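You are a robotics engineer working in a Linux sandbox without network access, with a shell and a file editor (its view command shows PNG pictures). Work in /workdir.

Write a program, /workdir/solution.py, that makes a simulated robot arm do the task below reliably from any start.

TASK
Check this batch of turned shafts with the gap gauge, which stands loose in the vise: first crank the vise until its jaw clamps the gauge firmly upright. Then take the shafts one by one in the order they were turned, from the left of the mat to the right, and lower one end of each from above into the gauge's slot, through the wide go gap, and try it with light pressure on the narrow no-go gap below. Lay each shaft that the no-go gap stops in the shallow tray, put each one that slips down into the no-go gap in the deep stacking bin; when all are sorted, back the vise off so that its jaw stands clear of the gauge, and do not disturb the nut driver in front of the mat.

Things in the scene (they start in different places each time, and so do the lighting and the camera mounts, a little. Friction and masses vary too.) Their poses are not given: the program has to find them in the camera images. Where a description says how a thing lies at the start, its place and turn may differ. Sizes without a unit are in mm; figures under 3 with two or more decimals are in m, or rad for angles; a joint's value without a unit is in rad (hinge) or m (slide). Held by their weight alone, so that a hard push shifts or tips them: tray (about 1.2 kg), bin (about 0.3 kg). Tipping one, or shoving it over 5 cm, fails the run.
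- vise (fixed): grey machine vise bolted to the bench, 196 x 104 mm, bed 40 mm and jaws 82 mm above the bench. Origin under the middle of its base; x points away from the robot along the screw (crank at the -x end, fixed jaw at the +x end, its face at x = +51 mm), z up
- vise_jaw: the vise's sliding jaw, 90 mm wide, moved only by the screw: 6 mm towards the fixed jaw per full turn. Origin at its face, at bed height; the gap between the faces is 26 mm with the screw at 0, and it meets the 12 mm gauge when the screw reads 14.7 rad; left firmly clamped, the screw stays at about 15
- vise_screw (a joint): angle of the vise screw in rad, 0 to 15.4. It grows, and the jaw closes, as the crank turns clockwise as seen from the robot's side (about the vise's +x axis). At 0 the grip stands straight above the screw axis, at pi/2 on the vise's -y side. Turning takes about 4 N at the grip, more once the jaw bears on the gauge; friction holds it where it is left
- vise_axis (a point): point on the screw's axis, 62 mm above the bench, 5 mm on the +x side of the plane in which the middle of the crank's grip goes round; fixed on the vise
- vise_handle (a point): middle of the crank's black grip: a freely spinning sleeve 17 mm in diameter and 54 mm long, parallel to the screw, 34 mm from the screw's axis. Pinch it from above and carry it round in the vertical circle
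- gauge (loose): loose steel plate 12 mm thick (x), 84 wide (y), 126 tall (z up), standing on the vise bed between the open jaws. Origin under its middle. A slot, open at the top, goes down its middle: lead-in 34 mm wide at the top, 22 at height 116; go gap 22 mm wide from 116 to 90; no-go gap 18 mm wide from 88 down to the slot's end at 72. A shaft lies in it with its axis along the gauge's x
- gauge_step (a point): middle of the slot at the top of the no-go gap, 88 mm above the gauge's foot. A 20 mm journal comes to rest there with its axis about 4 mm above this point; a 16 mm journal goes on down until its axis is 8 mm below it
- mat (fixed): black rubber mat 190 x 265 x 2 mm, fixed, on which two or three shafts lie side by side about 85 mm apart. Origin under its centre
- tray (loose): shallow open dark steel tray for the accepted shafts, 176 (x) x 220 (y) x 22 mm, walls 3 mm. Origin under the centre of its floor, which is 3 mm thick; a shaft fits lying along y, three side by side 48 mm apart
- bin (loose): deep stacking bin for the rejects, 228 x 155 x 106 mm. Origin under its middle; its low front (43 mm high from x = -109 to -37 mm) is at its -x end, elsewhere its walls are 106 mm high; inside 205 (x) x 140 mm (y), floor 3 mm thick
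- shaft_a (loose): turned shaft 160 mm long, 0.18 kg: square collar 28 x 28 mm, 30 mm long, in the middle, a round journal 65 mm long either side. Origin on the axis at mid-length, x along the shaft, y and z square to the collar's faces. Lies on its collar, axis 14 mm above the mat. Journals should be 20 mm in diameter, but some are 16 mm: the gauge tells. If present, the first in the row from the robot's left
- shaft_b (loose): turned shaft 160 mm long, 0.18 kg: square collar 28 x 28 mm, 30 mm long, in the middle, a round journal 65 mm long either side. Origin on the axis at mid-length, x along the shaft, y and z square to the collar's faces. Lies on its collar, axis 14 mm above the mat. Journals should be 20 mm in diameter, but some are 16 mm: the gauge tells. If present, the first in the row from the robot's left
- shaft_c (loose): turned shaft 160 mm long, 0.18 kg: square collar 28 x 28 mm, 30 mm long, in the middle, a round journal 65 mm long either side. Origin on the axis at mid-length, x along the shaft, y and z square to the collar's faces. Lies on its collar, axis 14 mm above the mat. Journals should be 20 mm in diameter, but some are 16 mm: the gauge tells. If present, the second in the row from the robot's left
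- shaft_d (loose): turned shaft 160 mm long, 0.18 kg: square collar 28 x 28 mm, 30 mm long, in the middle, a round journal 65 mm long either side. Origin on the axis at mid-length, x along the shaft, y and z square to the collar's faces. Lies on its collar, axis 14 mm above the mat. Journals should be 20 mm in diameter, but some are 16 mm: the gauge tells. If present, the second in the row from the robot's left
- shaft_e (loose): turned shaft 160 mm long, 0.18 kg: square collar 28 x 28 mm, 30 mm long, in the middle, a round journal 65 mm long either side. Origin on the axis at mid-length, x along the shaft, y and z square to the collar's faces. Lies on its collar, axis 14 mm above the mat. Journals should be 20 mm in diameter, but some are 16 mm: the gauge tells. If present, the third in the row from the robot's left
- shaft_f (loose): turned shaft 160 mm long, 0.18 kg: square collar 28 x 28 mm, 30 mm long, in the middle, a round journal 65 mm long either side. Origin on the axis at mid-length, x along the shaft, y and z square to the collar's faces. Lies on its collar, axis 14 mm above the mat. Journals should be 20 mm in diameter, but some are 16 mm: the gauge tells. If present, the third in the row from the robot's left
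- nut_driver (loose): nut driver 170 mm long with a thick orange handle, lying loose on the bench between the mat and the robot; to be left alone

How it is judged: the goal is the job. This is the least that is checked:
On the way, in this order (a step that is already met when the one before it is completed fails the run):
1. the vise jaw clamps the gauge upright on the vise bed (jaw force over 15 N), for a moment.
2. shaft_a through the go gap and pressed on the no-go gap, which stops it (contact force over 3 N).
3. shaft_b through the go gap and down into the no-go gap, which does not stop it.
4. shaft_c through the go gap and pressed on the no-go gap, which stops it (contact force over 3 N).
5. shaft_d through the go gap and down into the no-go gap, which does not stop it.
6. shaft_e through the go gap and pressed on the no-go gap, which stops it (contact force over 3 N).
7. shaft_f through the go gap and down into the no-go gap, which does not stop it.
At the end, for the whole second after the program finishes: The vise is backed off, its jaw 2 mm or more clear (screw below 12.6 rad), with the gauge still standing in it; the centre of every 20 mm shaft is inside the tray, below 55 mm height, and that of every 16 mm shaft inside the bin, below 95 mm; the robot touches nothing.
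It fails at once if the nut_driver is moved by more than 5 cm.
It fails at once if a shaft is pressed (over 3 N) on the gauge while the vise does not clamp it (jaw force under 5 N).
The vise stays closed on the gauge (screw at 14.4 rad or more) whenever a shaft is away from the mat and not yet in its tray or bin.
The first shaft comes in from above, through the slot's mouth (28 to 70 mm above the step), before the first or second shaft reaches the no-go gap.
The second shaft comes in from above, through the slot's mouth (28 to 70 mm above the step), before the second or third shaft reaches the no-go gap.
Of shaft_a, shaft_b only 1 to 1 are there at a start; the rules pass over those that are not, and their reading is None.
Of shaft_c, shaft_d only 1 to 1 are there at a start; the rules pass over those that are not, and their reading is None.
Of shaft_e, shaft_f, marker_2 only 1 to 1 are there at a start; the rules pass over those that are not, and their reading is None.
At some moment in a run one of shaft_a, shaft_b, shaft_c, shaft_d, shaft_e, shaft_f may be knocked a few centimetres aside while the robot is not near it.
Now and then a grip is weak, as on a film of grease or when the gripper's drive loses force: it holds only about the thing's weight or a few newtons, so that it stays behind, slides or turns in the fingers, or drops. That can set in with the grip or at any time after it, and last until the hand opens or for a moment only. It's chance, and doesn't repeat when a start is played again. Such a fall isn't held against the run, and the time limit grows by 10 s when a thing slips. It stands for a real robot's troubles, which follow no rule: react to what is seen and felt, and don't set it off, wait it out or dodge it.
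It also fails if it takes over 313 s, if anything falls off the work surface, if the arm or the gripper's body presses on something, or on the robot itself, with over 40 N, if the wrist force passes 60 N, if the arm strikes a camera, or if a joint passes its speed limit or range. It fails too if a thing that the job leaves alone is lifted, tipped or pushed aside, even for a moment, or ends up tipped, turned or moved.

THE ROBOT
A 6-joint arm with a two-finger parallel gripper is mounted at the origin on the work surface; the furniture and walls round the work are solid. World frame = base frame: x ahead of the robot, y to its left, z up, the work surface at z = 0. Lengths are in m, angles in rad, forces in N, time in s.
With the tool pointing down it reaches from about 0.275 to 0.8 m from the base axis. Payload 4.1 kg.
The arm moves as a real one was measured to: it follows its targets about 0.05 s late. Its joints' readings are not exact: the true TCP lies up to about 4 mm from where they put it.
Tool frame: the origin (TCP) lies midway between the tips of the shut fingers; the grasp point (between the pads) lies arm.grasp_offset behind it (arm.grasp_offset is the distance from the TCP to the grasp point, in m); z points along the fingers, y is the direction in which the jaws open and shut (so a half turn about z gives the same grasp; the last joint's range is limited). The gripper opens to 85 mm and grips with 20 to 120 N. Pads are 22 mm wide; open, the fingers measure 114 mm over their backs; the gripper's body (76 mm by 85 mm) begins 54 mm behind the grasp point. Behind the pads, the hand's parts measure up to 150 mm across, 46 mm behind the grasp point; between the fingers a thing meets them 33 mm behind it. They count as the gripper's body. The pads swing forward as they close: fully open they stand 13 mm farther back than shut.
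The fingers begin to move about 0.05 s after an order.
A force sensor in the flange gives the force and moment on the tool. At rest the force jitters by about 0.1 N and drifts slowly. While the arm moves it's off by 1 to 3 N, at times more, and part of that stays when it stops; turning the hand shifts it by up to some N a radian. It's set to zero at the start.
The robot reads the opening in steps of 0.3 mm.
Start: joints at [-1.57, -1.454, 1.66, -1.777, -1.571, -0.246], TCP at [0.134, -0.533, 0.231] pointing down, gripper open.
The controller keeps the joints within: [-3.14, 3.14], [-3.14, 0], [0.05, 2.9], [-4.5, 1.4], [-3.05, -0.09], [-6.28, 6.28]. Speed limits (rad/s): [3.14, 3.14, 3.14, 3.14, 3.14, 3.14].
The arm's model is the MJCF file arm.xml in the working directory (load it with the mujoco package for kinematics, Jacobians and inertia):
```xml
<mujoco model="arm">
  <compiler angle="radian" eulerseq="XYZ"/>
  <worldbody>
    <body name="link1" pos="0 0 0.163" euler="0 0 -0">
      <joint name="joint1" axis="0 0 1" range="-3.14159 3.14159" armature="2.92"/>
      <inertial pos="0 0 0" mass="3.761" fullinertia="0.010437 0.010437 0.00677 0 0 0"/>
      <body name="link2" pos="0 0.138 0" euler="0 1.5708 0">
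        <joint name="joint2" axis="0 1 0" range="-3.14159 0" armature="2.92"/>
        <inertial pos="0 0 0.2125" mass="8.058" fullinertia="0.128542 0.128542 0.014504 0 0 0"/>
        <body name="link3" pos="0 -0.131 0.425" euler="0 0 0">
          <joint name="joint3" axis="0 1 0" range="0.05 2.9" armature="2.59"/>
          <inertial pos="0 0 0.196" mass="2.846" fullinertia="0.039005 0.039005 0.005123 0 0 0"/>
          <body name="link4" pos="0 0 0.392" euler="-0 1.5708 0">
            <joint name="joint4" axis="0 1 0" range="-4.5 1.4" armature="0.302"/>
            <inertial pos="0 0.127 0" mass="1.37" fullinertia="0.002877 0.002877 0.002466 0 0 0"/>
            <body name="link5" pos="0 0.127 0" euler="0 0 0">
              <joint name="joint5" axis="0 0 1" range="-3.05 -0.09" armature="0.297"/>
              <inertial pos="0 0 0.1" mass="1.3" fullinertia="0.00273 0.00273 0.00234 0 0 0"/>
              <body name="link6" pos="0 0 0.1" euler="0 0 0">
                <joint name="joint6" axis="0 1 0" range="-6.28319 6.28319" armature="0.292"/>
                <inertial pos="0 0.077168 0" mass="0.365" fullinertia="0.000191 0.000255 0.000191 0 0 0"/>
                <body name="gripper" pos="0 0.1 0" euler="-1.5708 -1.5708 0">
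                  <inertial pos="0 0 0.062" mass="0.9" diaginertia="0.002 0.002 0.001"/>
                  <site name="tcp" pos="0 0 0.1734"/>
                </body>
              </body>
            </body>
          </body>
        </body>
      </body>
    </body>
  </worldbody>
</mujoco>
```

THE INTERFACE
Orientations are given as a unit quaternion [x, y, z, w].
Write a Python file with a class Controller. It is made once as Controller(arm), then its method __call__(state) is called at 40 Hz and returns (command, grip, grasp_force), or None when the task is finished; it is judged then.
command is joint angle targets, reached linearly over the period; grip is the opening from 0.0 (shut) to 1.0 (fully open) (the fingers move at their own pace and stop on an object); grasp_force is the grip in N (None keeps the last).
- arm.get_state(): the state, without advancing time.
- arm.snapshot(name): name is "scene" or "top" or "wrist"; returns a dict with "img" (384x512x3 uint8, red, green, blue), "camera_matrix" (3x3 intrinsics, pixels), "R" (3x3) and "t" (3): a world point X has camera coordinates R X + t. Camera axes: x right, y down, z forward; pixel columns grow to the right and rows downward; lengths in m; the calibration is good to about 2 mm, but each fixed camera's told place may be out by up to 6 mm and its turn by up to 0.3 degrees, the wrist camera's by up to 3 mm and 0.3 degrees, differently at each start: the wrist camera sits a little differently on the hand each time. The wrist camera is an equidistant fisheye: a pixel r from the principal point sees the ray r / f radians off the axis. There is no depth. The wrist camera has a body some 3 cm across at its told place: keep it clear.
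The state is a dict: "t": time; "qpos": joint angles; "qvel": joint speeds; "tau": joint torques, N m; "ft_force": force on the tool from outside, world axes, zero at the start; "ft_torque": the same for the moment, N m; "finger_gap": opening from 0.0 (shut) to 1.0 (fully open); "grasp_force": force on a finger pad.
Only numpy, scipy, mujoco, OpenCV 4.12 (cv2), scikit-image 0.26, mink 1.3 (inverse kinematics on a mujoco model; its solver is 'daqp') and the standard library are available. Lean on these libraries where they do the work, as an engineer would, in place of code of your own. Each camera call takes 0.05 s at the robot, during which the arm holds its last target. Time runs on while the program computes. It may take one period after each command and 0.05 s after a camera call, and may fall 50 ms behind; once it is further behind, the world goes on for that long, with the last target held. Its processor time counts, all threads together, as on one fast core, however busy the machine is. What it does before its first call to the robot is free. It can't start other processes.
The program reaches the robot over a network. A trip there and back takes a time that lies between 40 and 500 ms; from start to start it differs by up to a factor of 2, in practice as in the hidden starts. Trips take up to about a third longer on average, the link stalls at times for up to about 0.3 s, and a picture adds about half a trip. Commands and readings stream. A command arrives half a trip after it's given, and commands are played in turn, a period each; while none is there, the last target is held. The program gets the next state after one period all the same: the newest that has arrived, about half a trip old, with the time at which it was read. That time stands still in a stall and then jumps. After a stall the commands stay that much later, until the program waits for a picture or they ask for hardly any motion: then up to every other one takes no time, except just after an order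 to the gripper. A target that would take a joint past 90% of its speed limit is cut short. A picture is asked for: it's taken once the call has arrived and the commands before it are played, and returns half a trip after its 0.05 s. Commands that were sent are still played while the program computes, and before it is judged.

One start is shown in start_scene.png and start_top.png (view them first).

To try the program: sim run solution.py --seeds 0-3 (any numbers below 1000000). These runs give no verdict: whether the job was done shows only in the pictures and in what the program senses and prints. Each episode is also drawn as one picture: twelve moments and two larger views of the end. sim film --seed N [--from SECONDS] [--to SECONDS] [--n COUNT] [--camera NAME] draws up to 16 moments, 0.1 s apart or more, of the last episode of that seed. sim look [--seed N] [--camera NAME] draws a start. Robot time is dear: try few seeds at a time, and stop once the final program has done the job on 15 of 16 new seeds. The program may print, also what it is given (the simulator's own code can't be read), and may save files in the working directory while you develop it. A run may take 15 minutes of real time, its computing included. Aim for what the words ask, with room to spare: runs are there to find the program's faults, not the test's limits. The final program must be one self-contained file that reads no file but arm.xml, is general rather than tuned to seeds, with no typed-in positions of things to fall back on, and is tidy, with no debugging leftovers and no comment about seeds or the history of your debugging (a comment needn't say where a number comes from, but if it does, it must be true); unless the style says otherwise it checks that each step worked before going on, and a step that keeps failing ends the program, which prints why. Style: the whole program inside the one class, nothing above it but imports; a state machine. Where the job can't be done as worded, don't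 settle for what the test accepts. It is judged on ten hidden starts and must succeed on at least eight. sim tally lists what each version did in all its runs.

View /workdir/start_scene.png

View /workdir/start_top.png

```bash
cd /workdir; ls -la; cat arm.xml; sim --help; sim run --help; sim look --help; sim film --help; nproc; python -V
```

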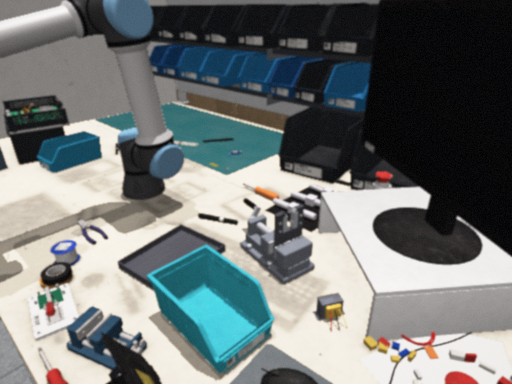

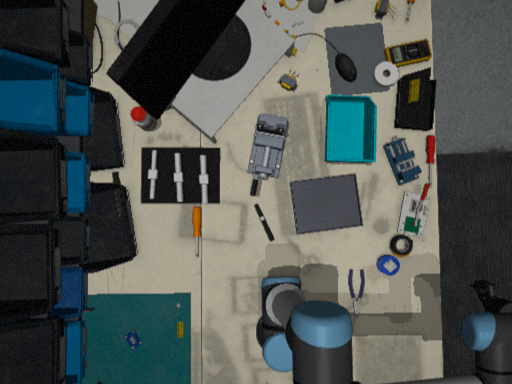

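```text
total 672
drwxr-xr-x  3 agent agent   4096 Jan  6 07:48 .
drwxr-xr-x 23 root  root    4096 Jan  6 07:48 ..
-rw-r--r--  1 agent agent   1908 Jan  1  1970 arm.xml
drwxr-xr-x  2 agent agent   4096 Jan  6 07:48 pics
-rw-r--r--  1 agent agent 325246 Jan  1  1970 start_scene.png
-rw-r--r--  1 agent agent 343912 Jan  1  1970 start_top.png
<mujoco model="arm">
  <compiler angle="radian" eulerseq="XYZ"/>
  <worldbody>
    <body name="link1" pos="0 0 0.163" euler="0 0 -0">
      <joint name="joint1" axis="0 0 1" range="-3.14159 3.14159" armature="2.92"/>
      <inertial pos="0 0 0" mass="3.761" fullinertia="0.010437 0.010437 0.00677 0 0 0"/>
      <body name="link2" pos="0 0.138 0" euler="0 1.5708 0">
        <joint name="joint2" axis="0 1 0" range="-3.14159 0" armature="2.92"/>
        <inertial pos="0 0 0.2125" mass="8.058" fullinertia="0.128542 0.128542 0.014504 0 0 0"/>
        <body name="link3" pos="0 -0.131 0.425" euler="0 0 0">
          <joint name="joint3" axis="0 1 0" range="0.05 2.9" armature="2.59"/>
          <inertial pos="0 0 0.196" mass="2.846" fullinertia="0.039005 0.039005 0.005123 0 0 0"/>
          <body name="link4" pos="0 0 0.392" euler="-0 1.5708 0">
            <joint name="joint4" axis="0 1 0" range="-4.5 1.4" armature="0.302"/>
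            <inertial pos="0 0.127 0" mass="1.37" fullinertia="0.002877 0.002877 0.002466 0 0 0"/>
            <body name="link5" pos="0 0.127 0" euler="0 0 0">
              <joint name="joint5" axis="0 0 1" range="-3.05 -0.09" armature="0.297"/>
              <inertial pos="0 0 0.1" mass="1.3" fullinertia="0.00273 0.00273 0.00234 0 0 0"/>
              <body name="link6" pos="0 0 0.1" euler="0 0 0">
                <joint name="joint6" axis="0 1 0" range="-6.28319 6.28319" armature="0.292"/>
                <inertial pos="0 0.077168 0" mass="0.365" fullinertia="0.000191 0.000255 0.000191 0 0 0"/>
                <body name="gripper" pos="0 0.1 0" euler="-1.5708 -1.5708 0">
                  <inertial pos="0 0 0.062" mass="0.9" diaginertia="0.002 0.002 0.001"/>
                  <site name="tcp" pos="0 0 0.1734"/>
                </body>
              </body>
            </body>
          </body>
        </body>
      </body>
    </body>
  </worldbody>
</mujoco>usage: sim [-h] {run,look,film,tally} ...

positional arguments:
  {run,look,film,tally}

options:
  -h, --help            show this help message and exit
usage: sim run [-h] [--seeds SEEDS] [--film] program

positional arguments:
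  program

options:
  -h, --help     show this help message and exit
  --seeds SEEDS
  --film
usage: sim look [-h] [--seed SEED] [--camera CAMERA]

options:
  -h, --help       show this help message and exit
  --seed SEED
  --camera CAMERA
usage: sim film [-h] [--seed SEED] [--from START] [--to STOP] [--n N]
                [--camera CAMERA]

options:
  -h, --help       show this help message and exit
  --seed SEED
  --from START
  --to STOP
  --n N
  --camera CAMERA
4
Python 3.13.15
```

```bash
cd /workdir; for s in 0 1 2 3 4 5; do sim look --seed $s --camera top; done; sim look --seed 0 --camera wrist; sim look --seed 0;  ls -la pics; sim tally
```

```text
picture: /workdir/pics/look_1.png
picture: /workdir/pics/look_2.png
picture: /workdir/pics/look_3.png
picture: /workdir/pics/look_4.png
picture: /workdir/pics/look_5.png
picture: /workdir/pics/look_6.png
picture: /workdir/pics/look_7.png
picture: /workdir/pics/look_8.png
total 2644
drwxr-xr-x 2 agent agent   4096 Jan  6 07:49 .
drwxr-xr-x 3 agent agent   4096 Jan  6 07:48 ..
-rw-r--r-- 1 agent agent 340219 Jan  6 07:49 look_1.png
-rw-r--r-- 1 agent agent 343529 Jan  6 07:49 look_2.png
-rw-r--r-- 1 agent agent 343091 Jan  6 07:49 look_3.png
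-rw-r--r-- 1 agent agent 340763 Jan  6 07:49 look_4.png
-rw-r--r-- 1 agent agent 343580 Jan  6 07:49 look_5.png
-rw-r--r-- 1 agent agent 344241 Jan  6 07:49 look_6.png
-rw-r--r-- 1 agent agent 314378 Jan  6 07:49 look_7.png
-rw-r--r-- 1 agent agent 314292 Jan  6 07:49 look_8.png
no runs yet
```

```bash
cd /workdir; mkdir -p dev; cat > dev/mont.py <<'E'
import cv2,sys,numpy as np
out=sys.argv[1]; cols=int(sys.argv[2]); sc=float(sys.argv[3])
ims=[cv2.imread(f) for f in sys.argv[4:]]
ims=[cv2.resize(i,None,fx=sc,fy=sc,interpolation=cv2.INTER_CUBIC) for i in ims]
while len(ims)%cols: ims.append(ims[0]*0)
cv2.imwrite(out,np.vstack([np.hstack(ims[i:i+cols]) for i in range(0,len(ims),cols)]))
E
python dev/mont.py dev/m.png 3 1.25 pics/look_[1-6].png;python dev/mont.py dev/m2.png 2 1.6 pics/look_[78].png
```

View /workdir/dev/m.png

View /workdir/dev/m2.png

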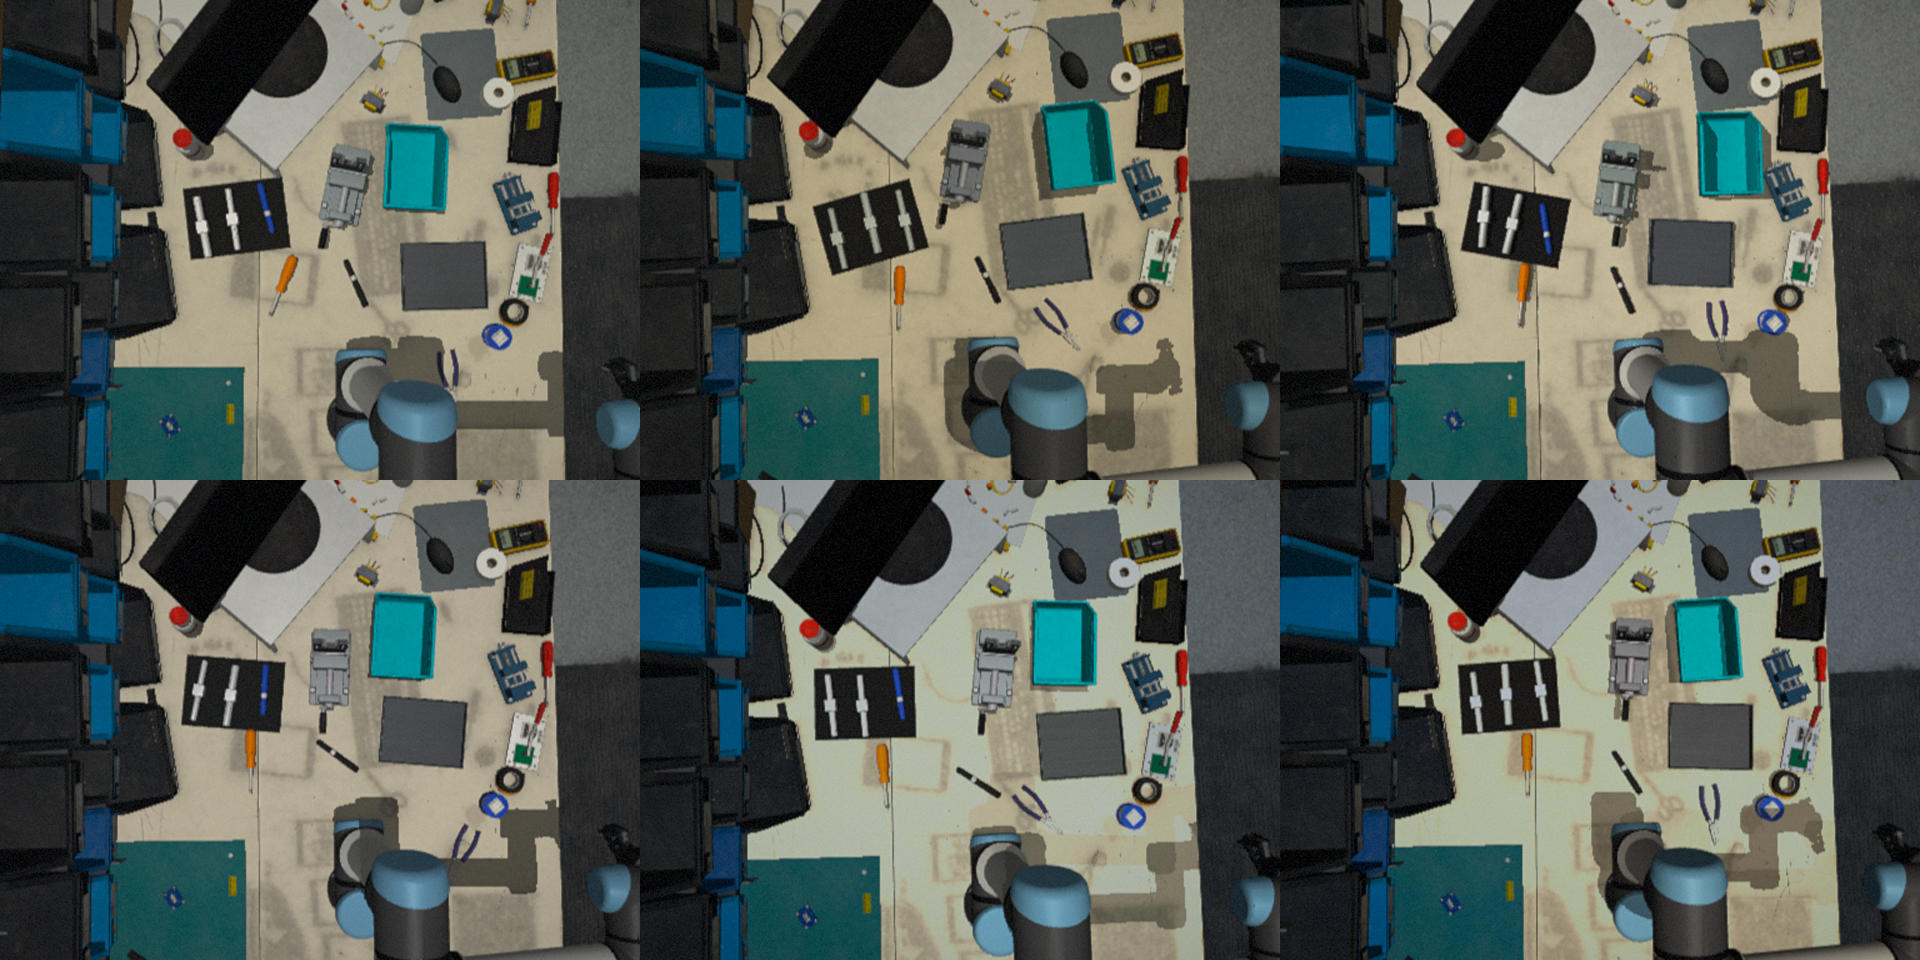

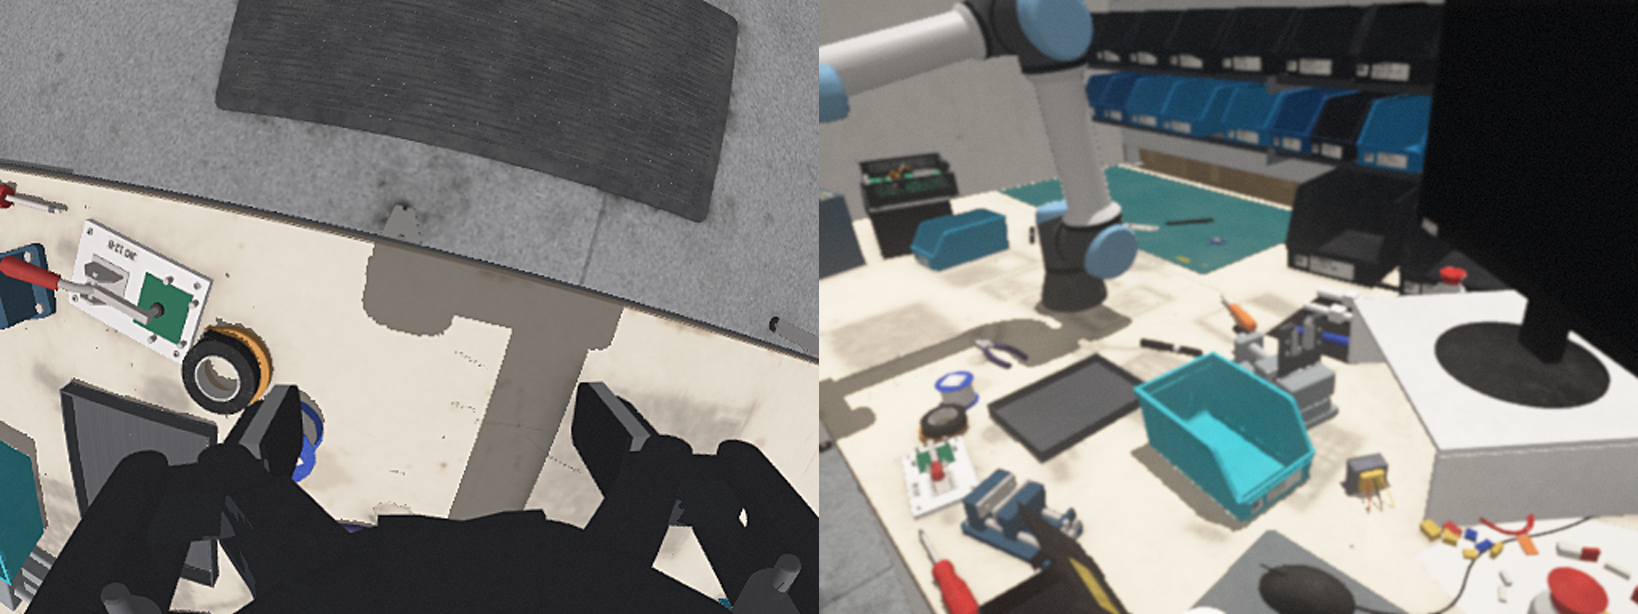

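```bash
cd /workdir; cat > dev/p0.py <<'E'
import numpy as np, pickle, time
class Controller:
    def __init__(s,arm): s.arm=arm; s.n=0
    def __call__(s,st):
        if s.n==0:
            print(st, s.arm.grasp_offset, [a for a in dir(s.arm)])
            d={}
            for c in ('scene','top','wrist'):
                d[c]=s.arm.snapshot(c); print(c,s.arm.get_state()['t'],{k:v for k,v in d[c].items() if k!='img'})
            d['st']=st
            pickle.dump(d,open('/workdir/dev/p0.pkl','wb'))
        s.n+=1
        print(st['t'])
        if s.n>10: return None
        return st['qpos'],1.0,None
E
sim run dev/p0.py --seeds 1; ls dev pics
```

```text
seed 1: ran (2.33 s)
  peaks (forces smoothed over 0.04 s; joint_speed as a share of its limit): {'wrist_N': 0.02, 'joint_speed': 0.0}
  printed:
    {'t': 0.0, 'qpos': array([-1.570104, -1.4535  ,  1.659996, -1.777296, -1.5708  , -0.246096]), 'qvel': array([-0.00061968,  0.00080626, -0.00314984, -0.00044585,  0.00444599,
            0.00302193]), 'tau': array([  0.04863534, -27.93048269, -22.62872064,  -2.54956003,
             0.04794224,   0.0441664 ]), 'ft_force': array([0., 0., 0.]), 'ft_torque': array([0.00846899, 0.00564567, 0.00319121]), 'grasp_force': 0.0, 'finger_gap': 1.001463700234192} 0.0187 ['MotionError', '__class__', '__delattr__', '__dict__', '__dir__', '__doc__', '__eq__', '__format__', '__ge__', '__getattribute__', '__getstate__', '__gt__', '__hash__', '__init__', '__init_subclass__', '__le__', '__lt__', '__module__', '__ne__', '__new__', '__reduce__', '__reduce_ex__', '__repr__', '__setattr__', '__sizeof__', '__str__', '__subclasshook__', '__weakref__', 'get_state', 'grasp_offset', 'snapshot']
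    scene 0.175 {'camera_matrix': array([[361.24830635,   0.        , 254.73662071],
           [  0.        , 361.24830635, 192.40122133],
           [  0.        ,   0.        ,   1.        ]]), 'R': array([[ 0.71056387,  0.70363091,  0.00159079],
           [ 0.33018759, -0.33144282, -0.88381096],
           [-0.62134945,  0.6285294 , -0.46784149]]), 't': array([-0.40937075, -0.04413856,  1.35665772])}
    top 0.4 {'camera_matrix': array([[428.7546294 ,   0.        , 253.57062435],
           [  0.        , 428.7546294 , 189.98184725],
           [  0.        ,   0.        ,   1.        ]]), 'R': array([[-0.01931437, -0.99979554,  0.00598645],
           [-0.99942734,  0.01914018, -0.02790426],
           [ 0.02778397, -0.00652198, -0.99959267]]), 't': array([0.09308384, 0.43470154, 1.39810794])}
    wrist 0.6417 {'camera_matrix': array([[297.31863964,   0.        , 255.13348191],
           [  0.        , 297.31863964, 191.99186616],
           [  0.        ,   0.        ,   1.        ]]), 'R': array([[-9.69699028e-01, -2.44302516e-01, -2.73357029e-04],
           [-2.35720099e-01,  9.35338074e-01,  2.63777791e-01],
           [-6.41858970e-02,  2.55849504e-01, -9.64583434e-01]]), 't': array([0.00893073, 0.49623035, 0.52427519])}
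    0.0
    0.6667
    0.6917
    0.7167
    0.7417
    0.7583
    0.7917
    0.8167
    0.8417
    0.8667
    0.8917
seed 1 drawn, picture: /workdir/pics/film_1_1.png
1 run
dev:
m.png
m2.png
mont.py
p0.pkl
p0.py

pics:
film_1_1.png
look_1.png
look_2.png
look_3.png
look_4.png
look_5.png
look_6.png
look_7.png
look_8.png
```

```bash
cd /workdir; cat > dev/a.py <<'E'
import pickle,numpy as np,mujoco,cv2
np.set_printoptions(precision=4,suppress=True)
d=pickle.load(open('dev/p0.pkl','rb'))
m=mujoco.MjModel.from_xml_path('arm.xml');D=mujoco.MjData(m)
D.qpos[:]=d['st']['qpos'];mujoco.mj_kinematics(m,D)
p=D.site_xpos[0];R=D.site_xmat[0].reshape(3,3);print(p,R)
for c in ('scene','top','wrist'):
    print(c,-d[c]['R'].T@d[c]['t'])
w=d['wrist'];print(R.T@(-w['R'].T@w['t']-p),R.T@w['R'].T)
# ortho top
def ortho(s,z,x0=0.1,x1=0.9,y0=-0.45,y1=0.65,res=0.001):
    xs=np.arange(x1,x0,-res);ys=np.arange(y1,y0,-res)
    X,Y=np.meshgrid(xs,ys,indexing='ij')
    P=np.stack([X,Y,X*0+z],-1)@s['R'].T+s['t'];P=P@s['camera_matrix'].T
    return cv2.remap(s['img'],(P[...,0]/P[...,2]).astype('f'),(P[...,1]/P[...,2]).astype('f'),cv2.INTER_CUBIC)
o=ortho(d['top'],0.0)[...,::-1].copy()
for i in range(0,800,100): cv2.putText(o,'%.1f'%(0.9-i/1000),(0,i+5),0,.5,(0,0,255));cv2.line(o,(0,i),(1100,i),(0,255,255))
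for i in range(50,1100,100): cv2.putText(o,'%.1f'%(0.65-i/1000),(i,15),0,.5,(0,0,255));cv2.line(o,(i,0),(i,800),(0,255,255))
cv2.imwrite('dev/m.png',o)
cv2.imwrite('dev/m2.png',cv2.resize(d['scene']['img'][...,::-1],None,fx=3,fy=3,interpolation=cv2.INTER_CUBIC))
E
python dev/a.py
```

View /workdir/dev/m.png

View /workdir/dev/m2.png

```text
[ 0.1344 -0.5333  0.2313] [[ 0.2443 -0.9697 -0.    ]
 [-0.9697 -0.2443  0.    ]
 [-0.      0.     -1.    ]]
scene [ 1.1484 -0.5793  0.5963]
top [0.3974 0.0939 1.4091]
wrist [ 0.1593 -0.5961  0.3748]
[ 0.067  -0.0088 -0.1435] [[ 0.     -0.9646 -0.2638]
 [ 1.      0.0001 -0.0003]
 [ 0.0003 -0.2638  0.9646]]
```

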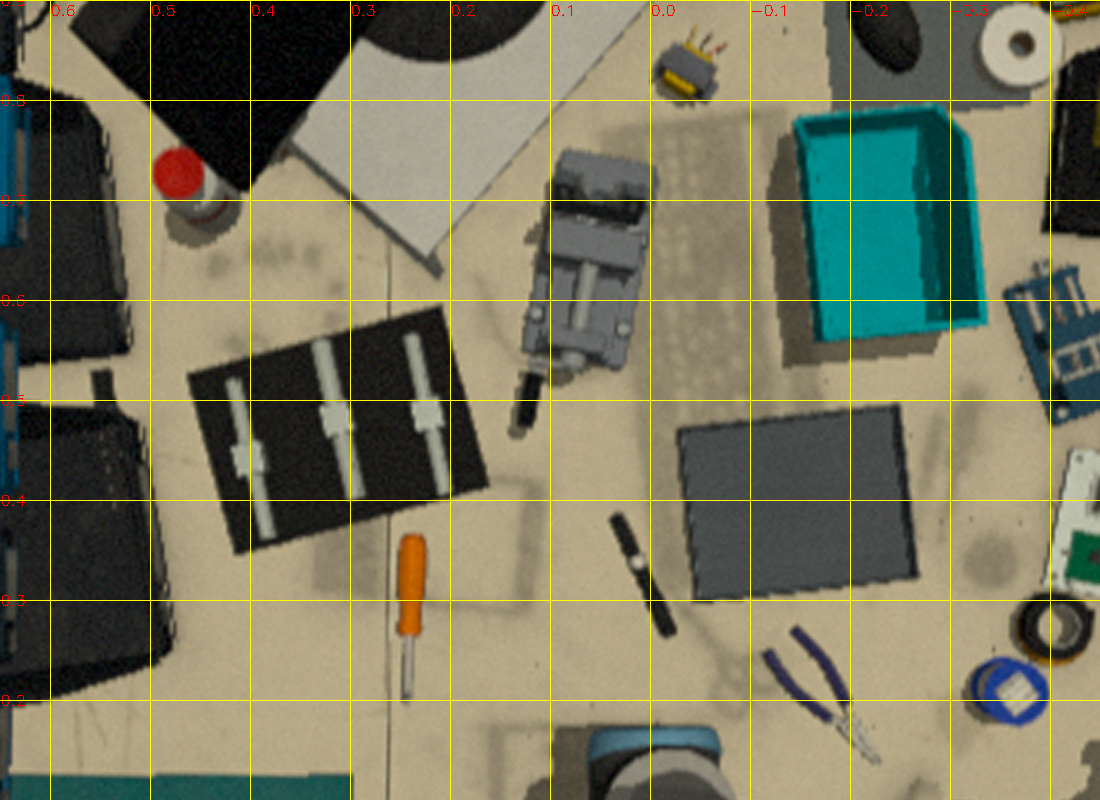

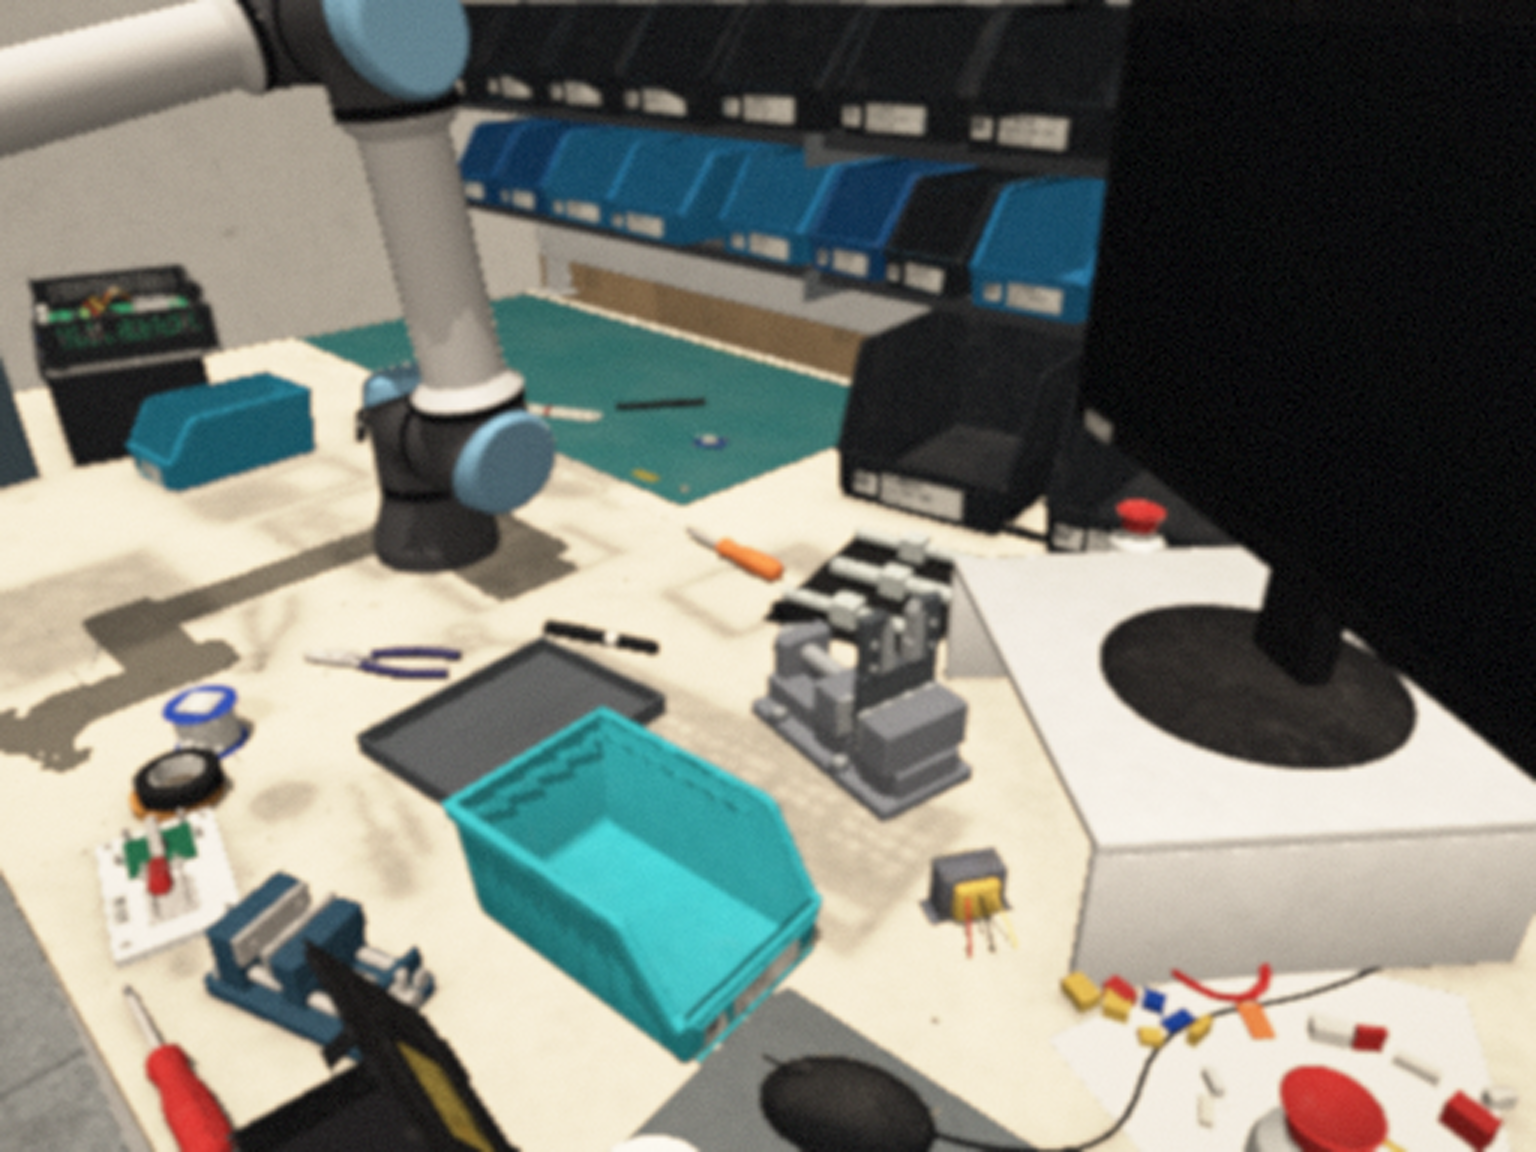

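```bash
cd /workdir; cat > dev/base.txt <<'E'
import numpy as np, pickle, mujoco, mink
from scipy.spatial.transform import Rotation as Rot, Slerp
class Controller:
    def __init__(s,arm):
        s.arm=arm; s.m=mujoco.MjModel.from_xml_path('arm.xml'); s.cfg=mink.Configuration(s.m); s.d=mujoco.MjData(s.m)
        s.task=mink.FrameTask('tcp','site',1.0,1.0); s.g=None; s.grip=1.0; s.force=40; s.shots=[]; s.log=[]; s.tag=''
    def fk(s,q):
        s.d.qpos[:]=q; mujoco.mj_kinematics(s.m,s.d); return s.d.site_xpos[0].copy(), s.d.site_xmat[0].reshape(3,3).copy()
    def set(s,p,R):
        s.p=np.array(p,float);s.R=R
        s.task.set_target(mink.SE3.from_rotation_and_translation(mink.SO3.from_matrix(R),s.p))
        for i in range(2): s.cfg.integrate_inplace(mink.solve_ik(s.cfg,[s.task],1.0,'daqp',damping=1e-9),1.0)
    def down(s,yaw,pitch=0): return (Rot.from_euler('z',yaw)*Rot.from_euler('y',pitch)).as_matrix()@np.diag([1.,-1,-1])
    def move(s,p,R,v=0.25):
        p0,R0=s.p.copy(),s.R; p=np.array(p,float); w=Rot.from_matrix(R@R0.T).as_rotvec()
        T=max(np.linalg.norm(p-p0)/v,np.linalg.norm(w)/1.2,0.4); n=int(T*40)
        for i in range(1,n+1):
            u=i/n;u=u*u*(3-2*u); s.set(p0+u*(p-p0),Rot.from_rotvec(w*u).as_matrix()@R0); yield
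    def wait(s,T):
        for i in range(int(T*40)): yield
    def shot(s,names=('wrist',)):
        yield from s.wait(0.35)
        for n in names:
            d=s.arm.snapshot(n); d['name']=n; d['st']=s.arm.get_state(); d['tcp']=s.fk(d['st']['qpos']); s.shots.append(d)
            yield
    def __call__(s,st):
        s.st=st
        if s.g is None:
            s.cfg.update(st['qpos']); s.p,s.R=s.fk(st['qpos']); s.g=s.run()
        try: next(s.g)
        except StopIteration:
            pickle.dump((s.shots,s.log),open('/workdir/dev/%s.pkl'%s.NAME,'wb')); return None
        s.log.append((s.tag,st,s.p.copy(),s.fk(st['qpos'])[0]))
        return s.cfg.q.copy(),s.grip,s.force
E
cp dev/base.txt dev/p1.py; cat >> dev/p1.py <<'E'
    NAME='p1'
    def run(s):
        yield from s.shot(('top','scene','wrist'))
        yield from s.move([0.42,-0.3,0.28],s.down(-0.6))
        yield from s.move([0.40,-0.15,0.2],s.down(0)); yield from s.shot()
        yield from s.move([0.62,-0.23,0.22],s.down(0)); yield from s.shot()
        y=-0.18
        yield from s.move([0.58,0.075,0.22],s.down(y)); yield from s.shot(('wrist','scene'))
        yield from s.move([0.63,0.065,0.19],s.down(y)); yield from s.shot()
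        yield from s.move([0.52,0.085,0.19],s.down(y)); yield from s.shot()
        yield from s.move([0.48,0.09,0.12],s.down(y)); yield from s.shot()
        s.grip=0.33
        yield from s.move([0.48,0.09,0.14],s.down(y,-0.6)); yield from s.shot(('wrist','scene'))
        s.grip=0
        yield from s.move([0.55,0.0,0.18],s.down(y)); 
        yield from s.move([0.56,-0.0,0.17],s.down(y+1.57,-0.45)); yield from s.shot(('wrist','scene'))
        yield from s.move([0.50,0.03,0.11],s.down(y+1.57,-0.6)); yield from s.shot()
        yield from s.move([0.48,0.03,0.2],s.down(y+1.57,0))
        s.grip=1
        yield from s.move([0.43,0.30,0.2],s.down(0.2)); yield from s.shot()
        yield from s.move([0.45,0.31,0.09],s.down(0.2)); yield from s.shot(('wrist','top'))
E
sim run dev/p1.py --seeds 1; cat > dev/dump.py <<'E'
import pickle,cv2,sys,numpy as np,os,glob
np.set_printoptions(precision=4,suppress=True)
for f in glob.glob('dev/s_*.png'): os.remove(f)
sh,log=pickle.load(open(sys.argv[1],'rb'))[:2]
for i,d in enumerate(sh):
    cv2.imwrite('dev/s_%02d.png'%i,d['img'][...,::-1])
    if d['name']=='wrist':
        p,R=d['tcp'];print(i,p,R.T@(-d['R'].T@d['t']-p),(R.T@d['R'].T)[:,2],d['st']['finger_gap'],d['st']['ft_force'])
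E
python dev/dump.py dev/p1.pkl; python dev/mont.py dev/m.png 2 2 dev/s_0[5789].png;python dev/mont.py dev/m2.png 2 2 dev/s_1[0245].png
```

View /workdir/dev/m.png

View /workdir/dev/m2.png

```text
seed 1: ran (20.63 s)
  peaks (forces smoothed over 0.04 s; joint_speed as a share of its limit): {'wrist_N': 4.33, 'joint_speed': 0.9}
seed 1 drawn, picture: /workdir/pics/film_2_1.png
1 run
2 [ 0.1344 -0.5333  0.2313] [ 0.067  -0.0088 -0.1435] [-0.2638 -0.0003  0.9646] 1.001463700234192 [ 0.0842 -0.1082 -0.0735]
3 [ 0.4  -0.15  0.2 ] [ 0.067  -0.0088 -0.1435] [-0.2638 -0.0003  0.9646] 1.001463700234192 [ 1.4031  4.1736 -0.1562]
4 [ 0.62 -0.23  0.22] [ 0.067  -0.0088 -0.1435] [-0.2638 -0.0003  0.9646] 1.001463700234192 [ 1.03    4.0605 -0.1442]
5 [0.58  0.075 0.22 ] [ 0.067  -0.0088 -0.1435] [-0.2638 -0.0003  0.9646] 1.001463700234192 [1.8058 3.3947 0.0929]
7 [0.63  0.065 0.19 ] [ 0.067  -0.0088 -0.1435] [-0.2638 -0.0003  0.9646] 1.001463700234192 [1.5055 3.6576 0.2758]
8 [0.52  0.085 0.19 ] [ 0.067  -0.0088 -0.1435] [-0.2637 -0.0003  0.9646] 1.001463700234192 [1.6477 3.5496 0.3245]
9 [0.48 0.09 0.12] [ 0.067  -0.0088 -0.1435] [-0.2638 -0.0003  0.9646] 1.001463700234192 [ 1.5324  3.4101 -0.0136]
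10 [0.48 0.09 0.14] [ 0.067  -0.0088 -0.1435] [-0.2638 -0.0003  0.9646] 0.32845433255269324 [-0.3168  3.7609  1.1545]
12 [0.56 0.   0.17] [ 0.067  -0.0088 -0.1435] [-0.2638 -0.0003  0.9646] 0.0 [-3.0148  4.8442  1.0951]
14 [0.5  0.03 0.11] [ 0.067  -0.0088 -0.1435] [-0.2638 -0.0003  0.9646] 0.0 [-2.9868  4.068   1.2564]
15 [0.43 0.3  0.2 ] [ 0.067  -0.0088 -0.1435] [-0.2638 -0.0003  0.9646] 1.001463700234192 [ 0.761   4.408  -0.0488]
16 [0.45 0.31 0.09] [ 0.067  -0.0088 -0.1435] [-0.2638 -0.0003  0.9646] 1.001463700234192 [ 0.9527  4.3448 -0.0144]
```

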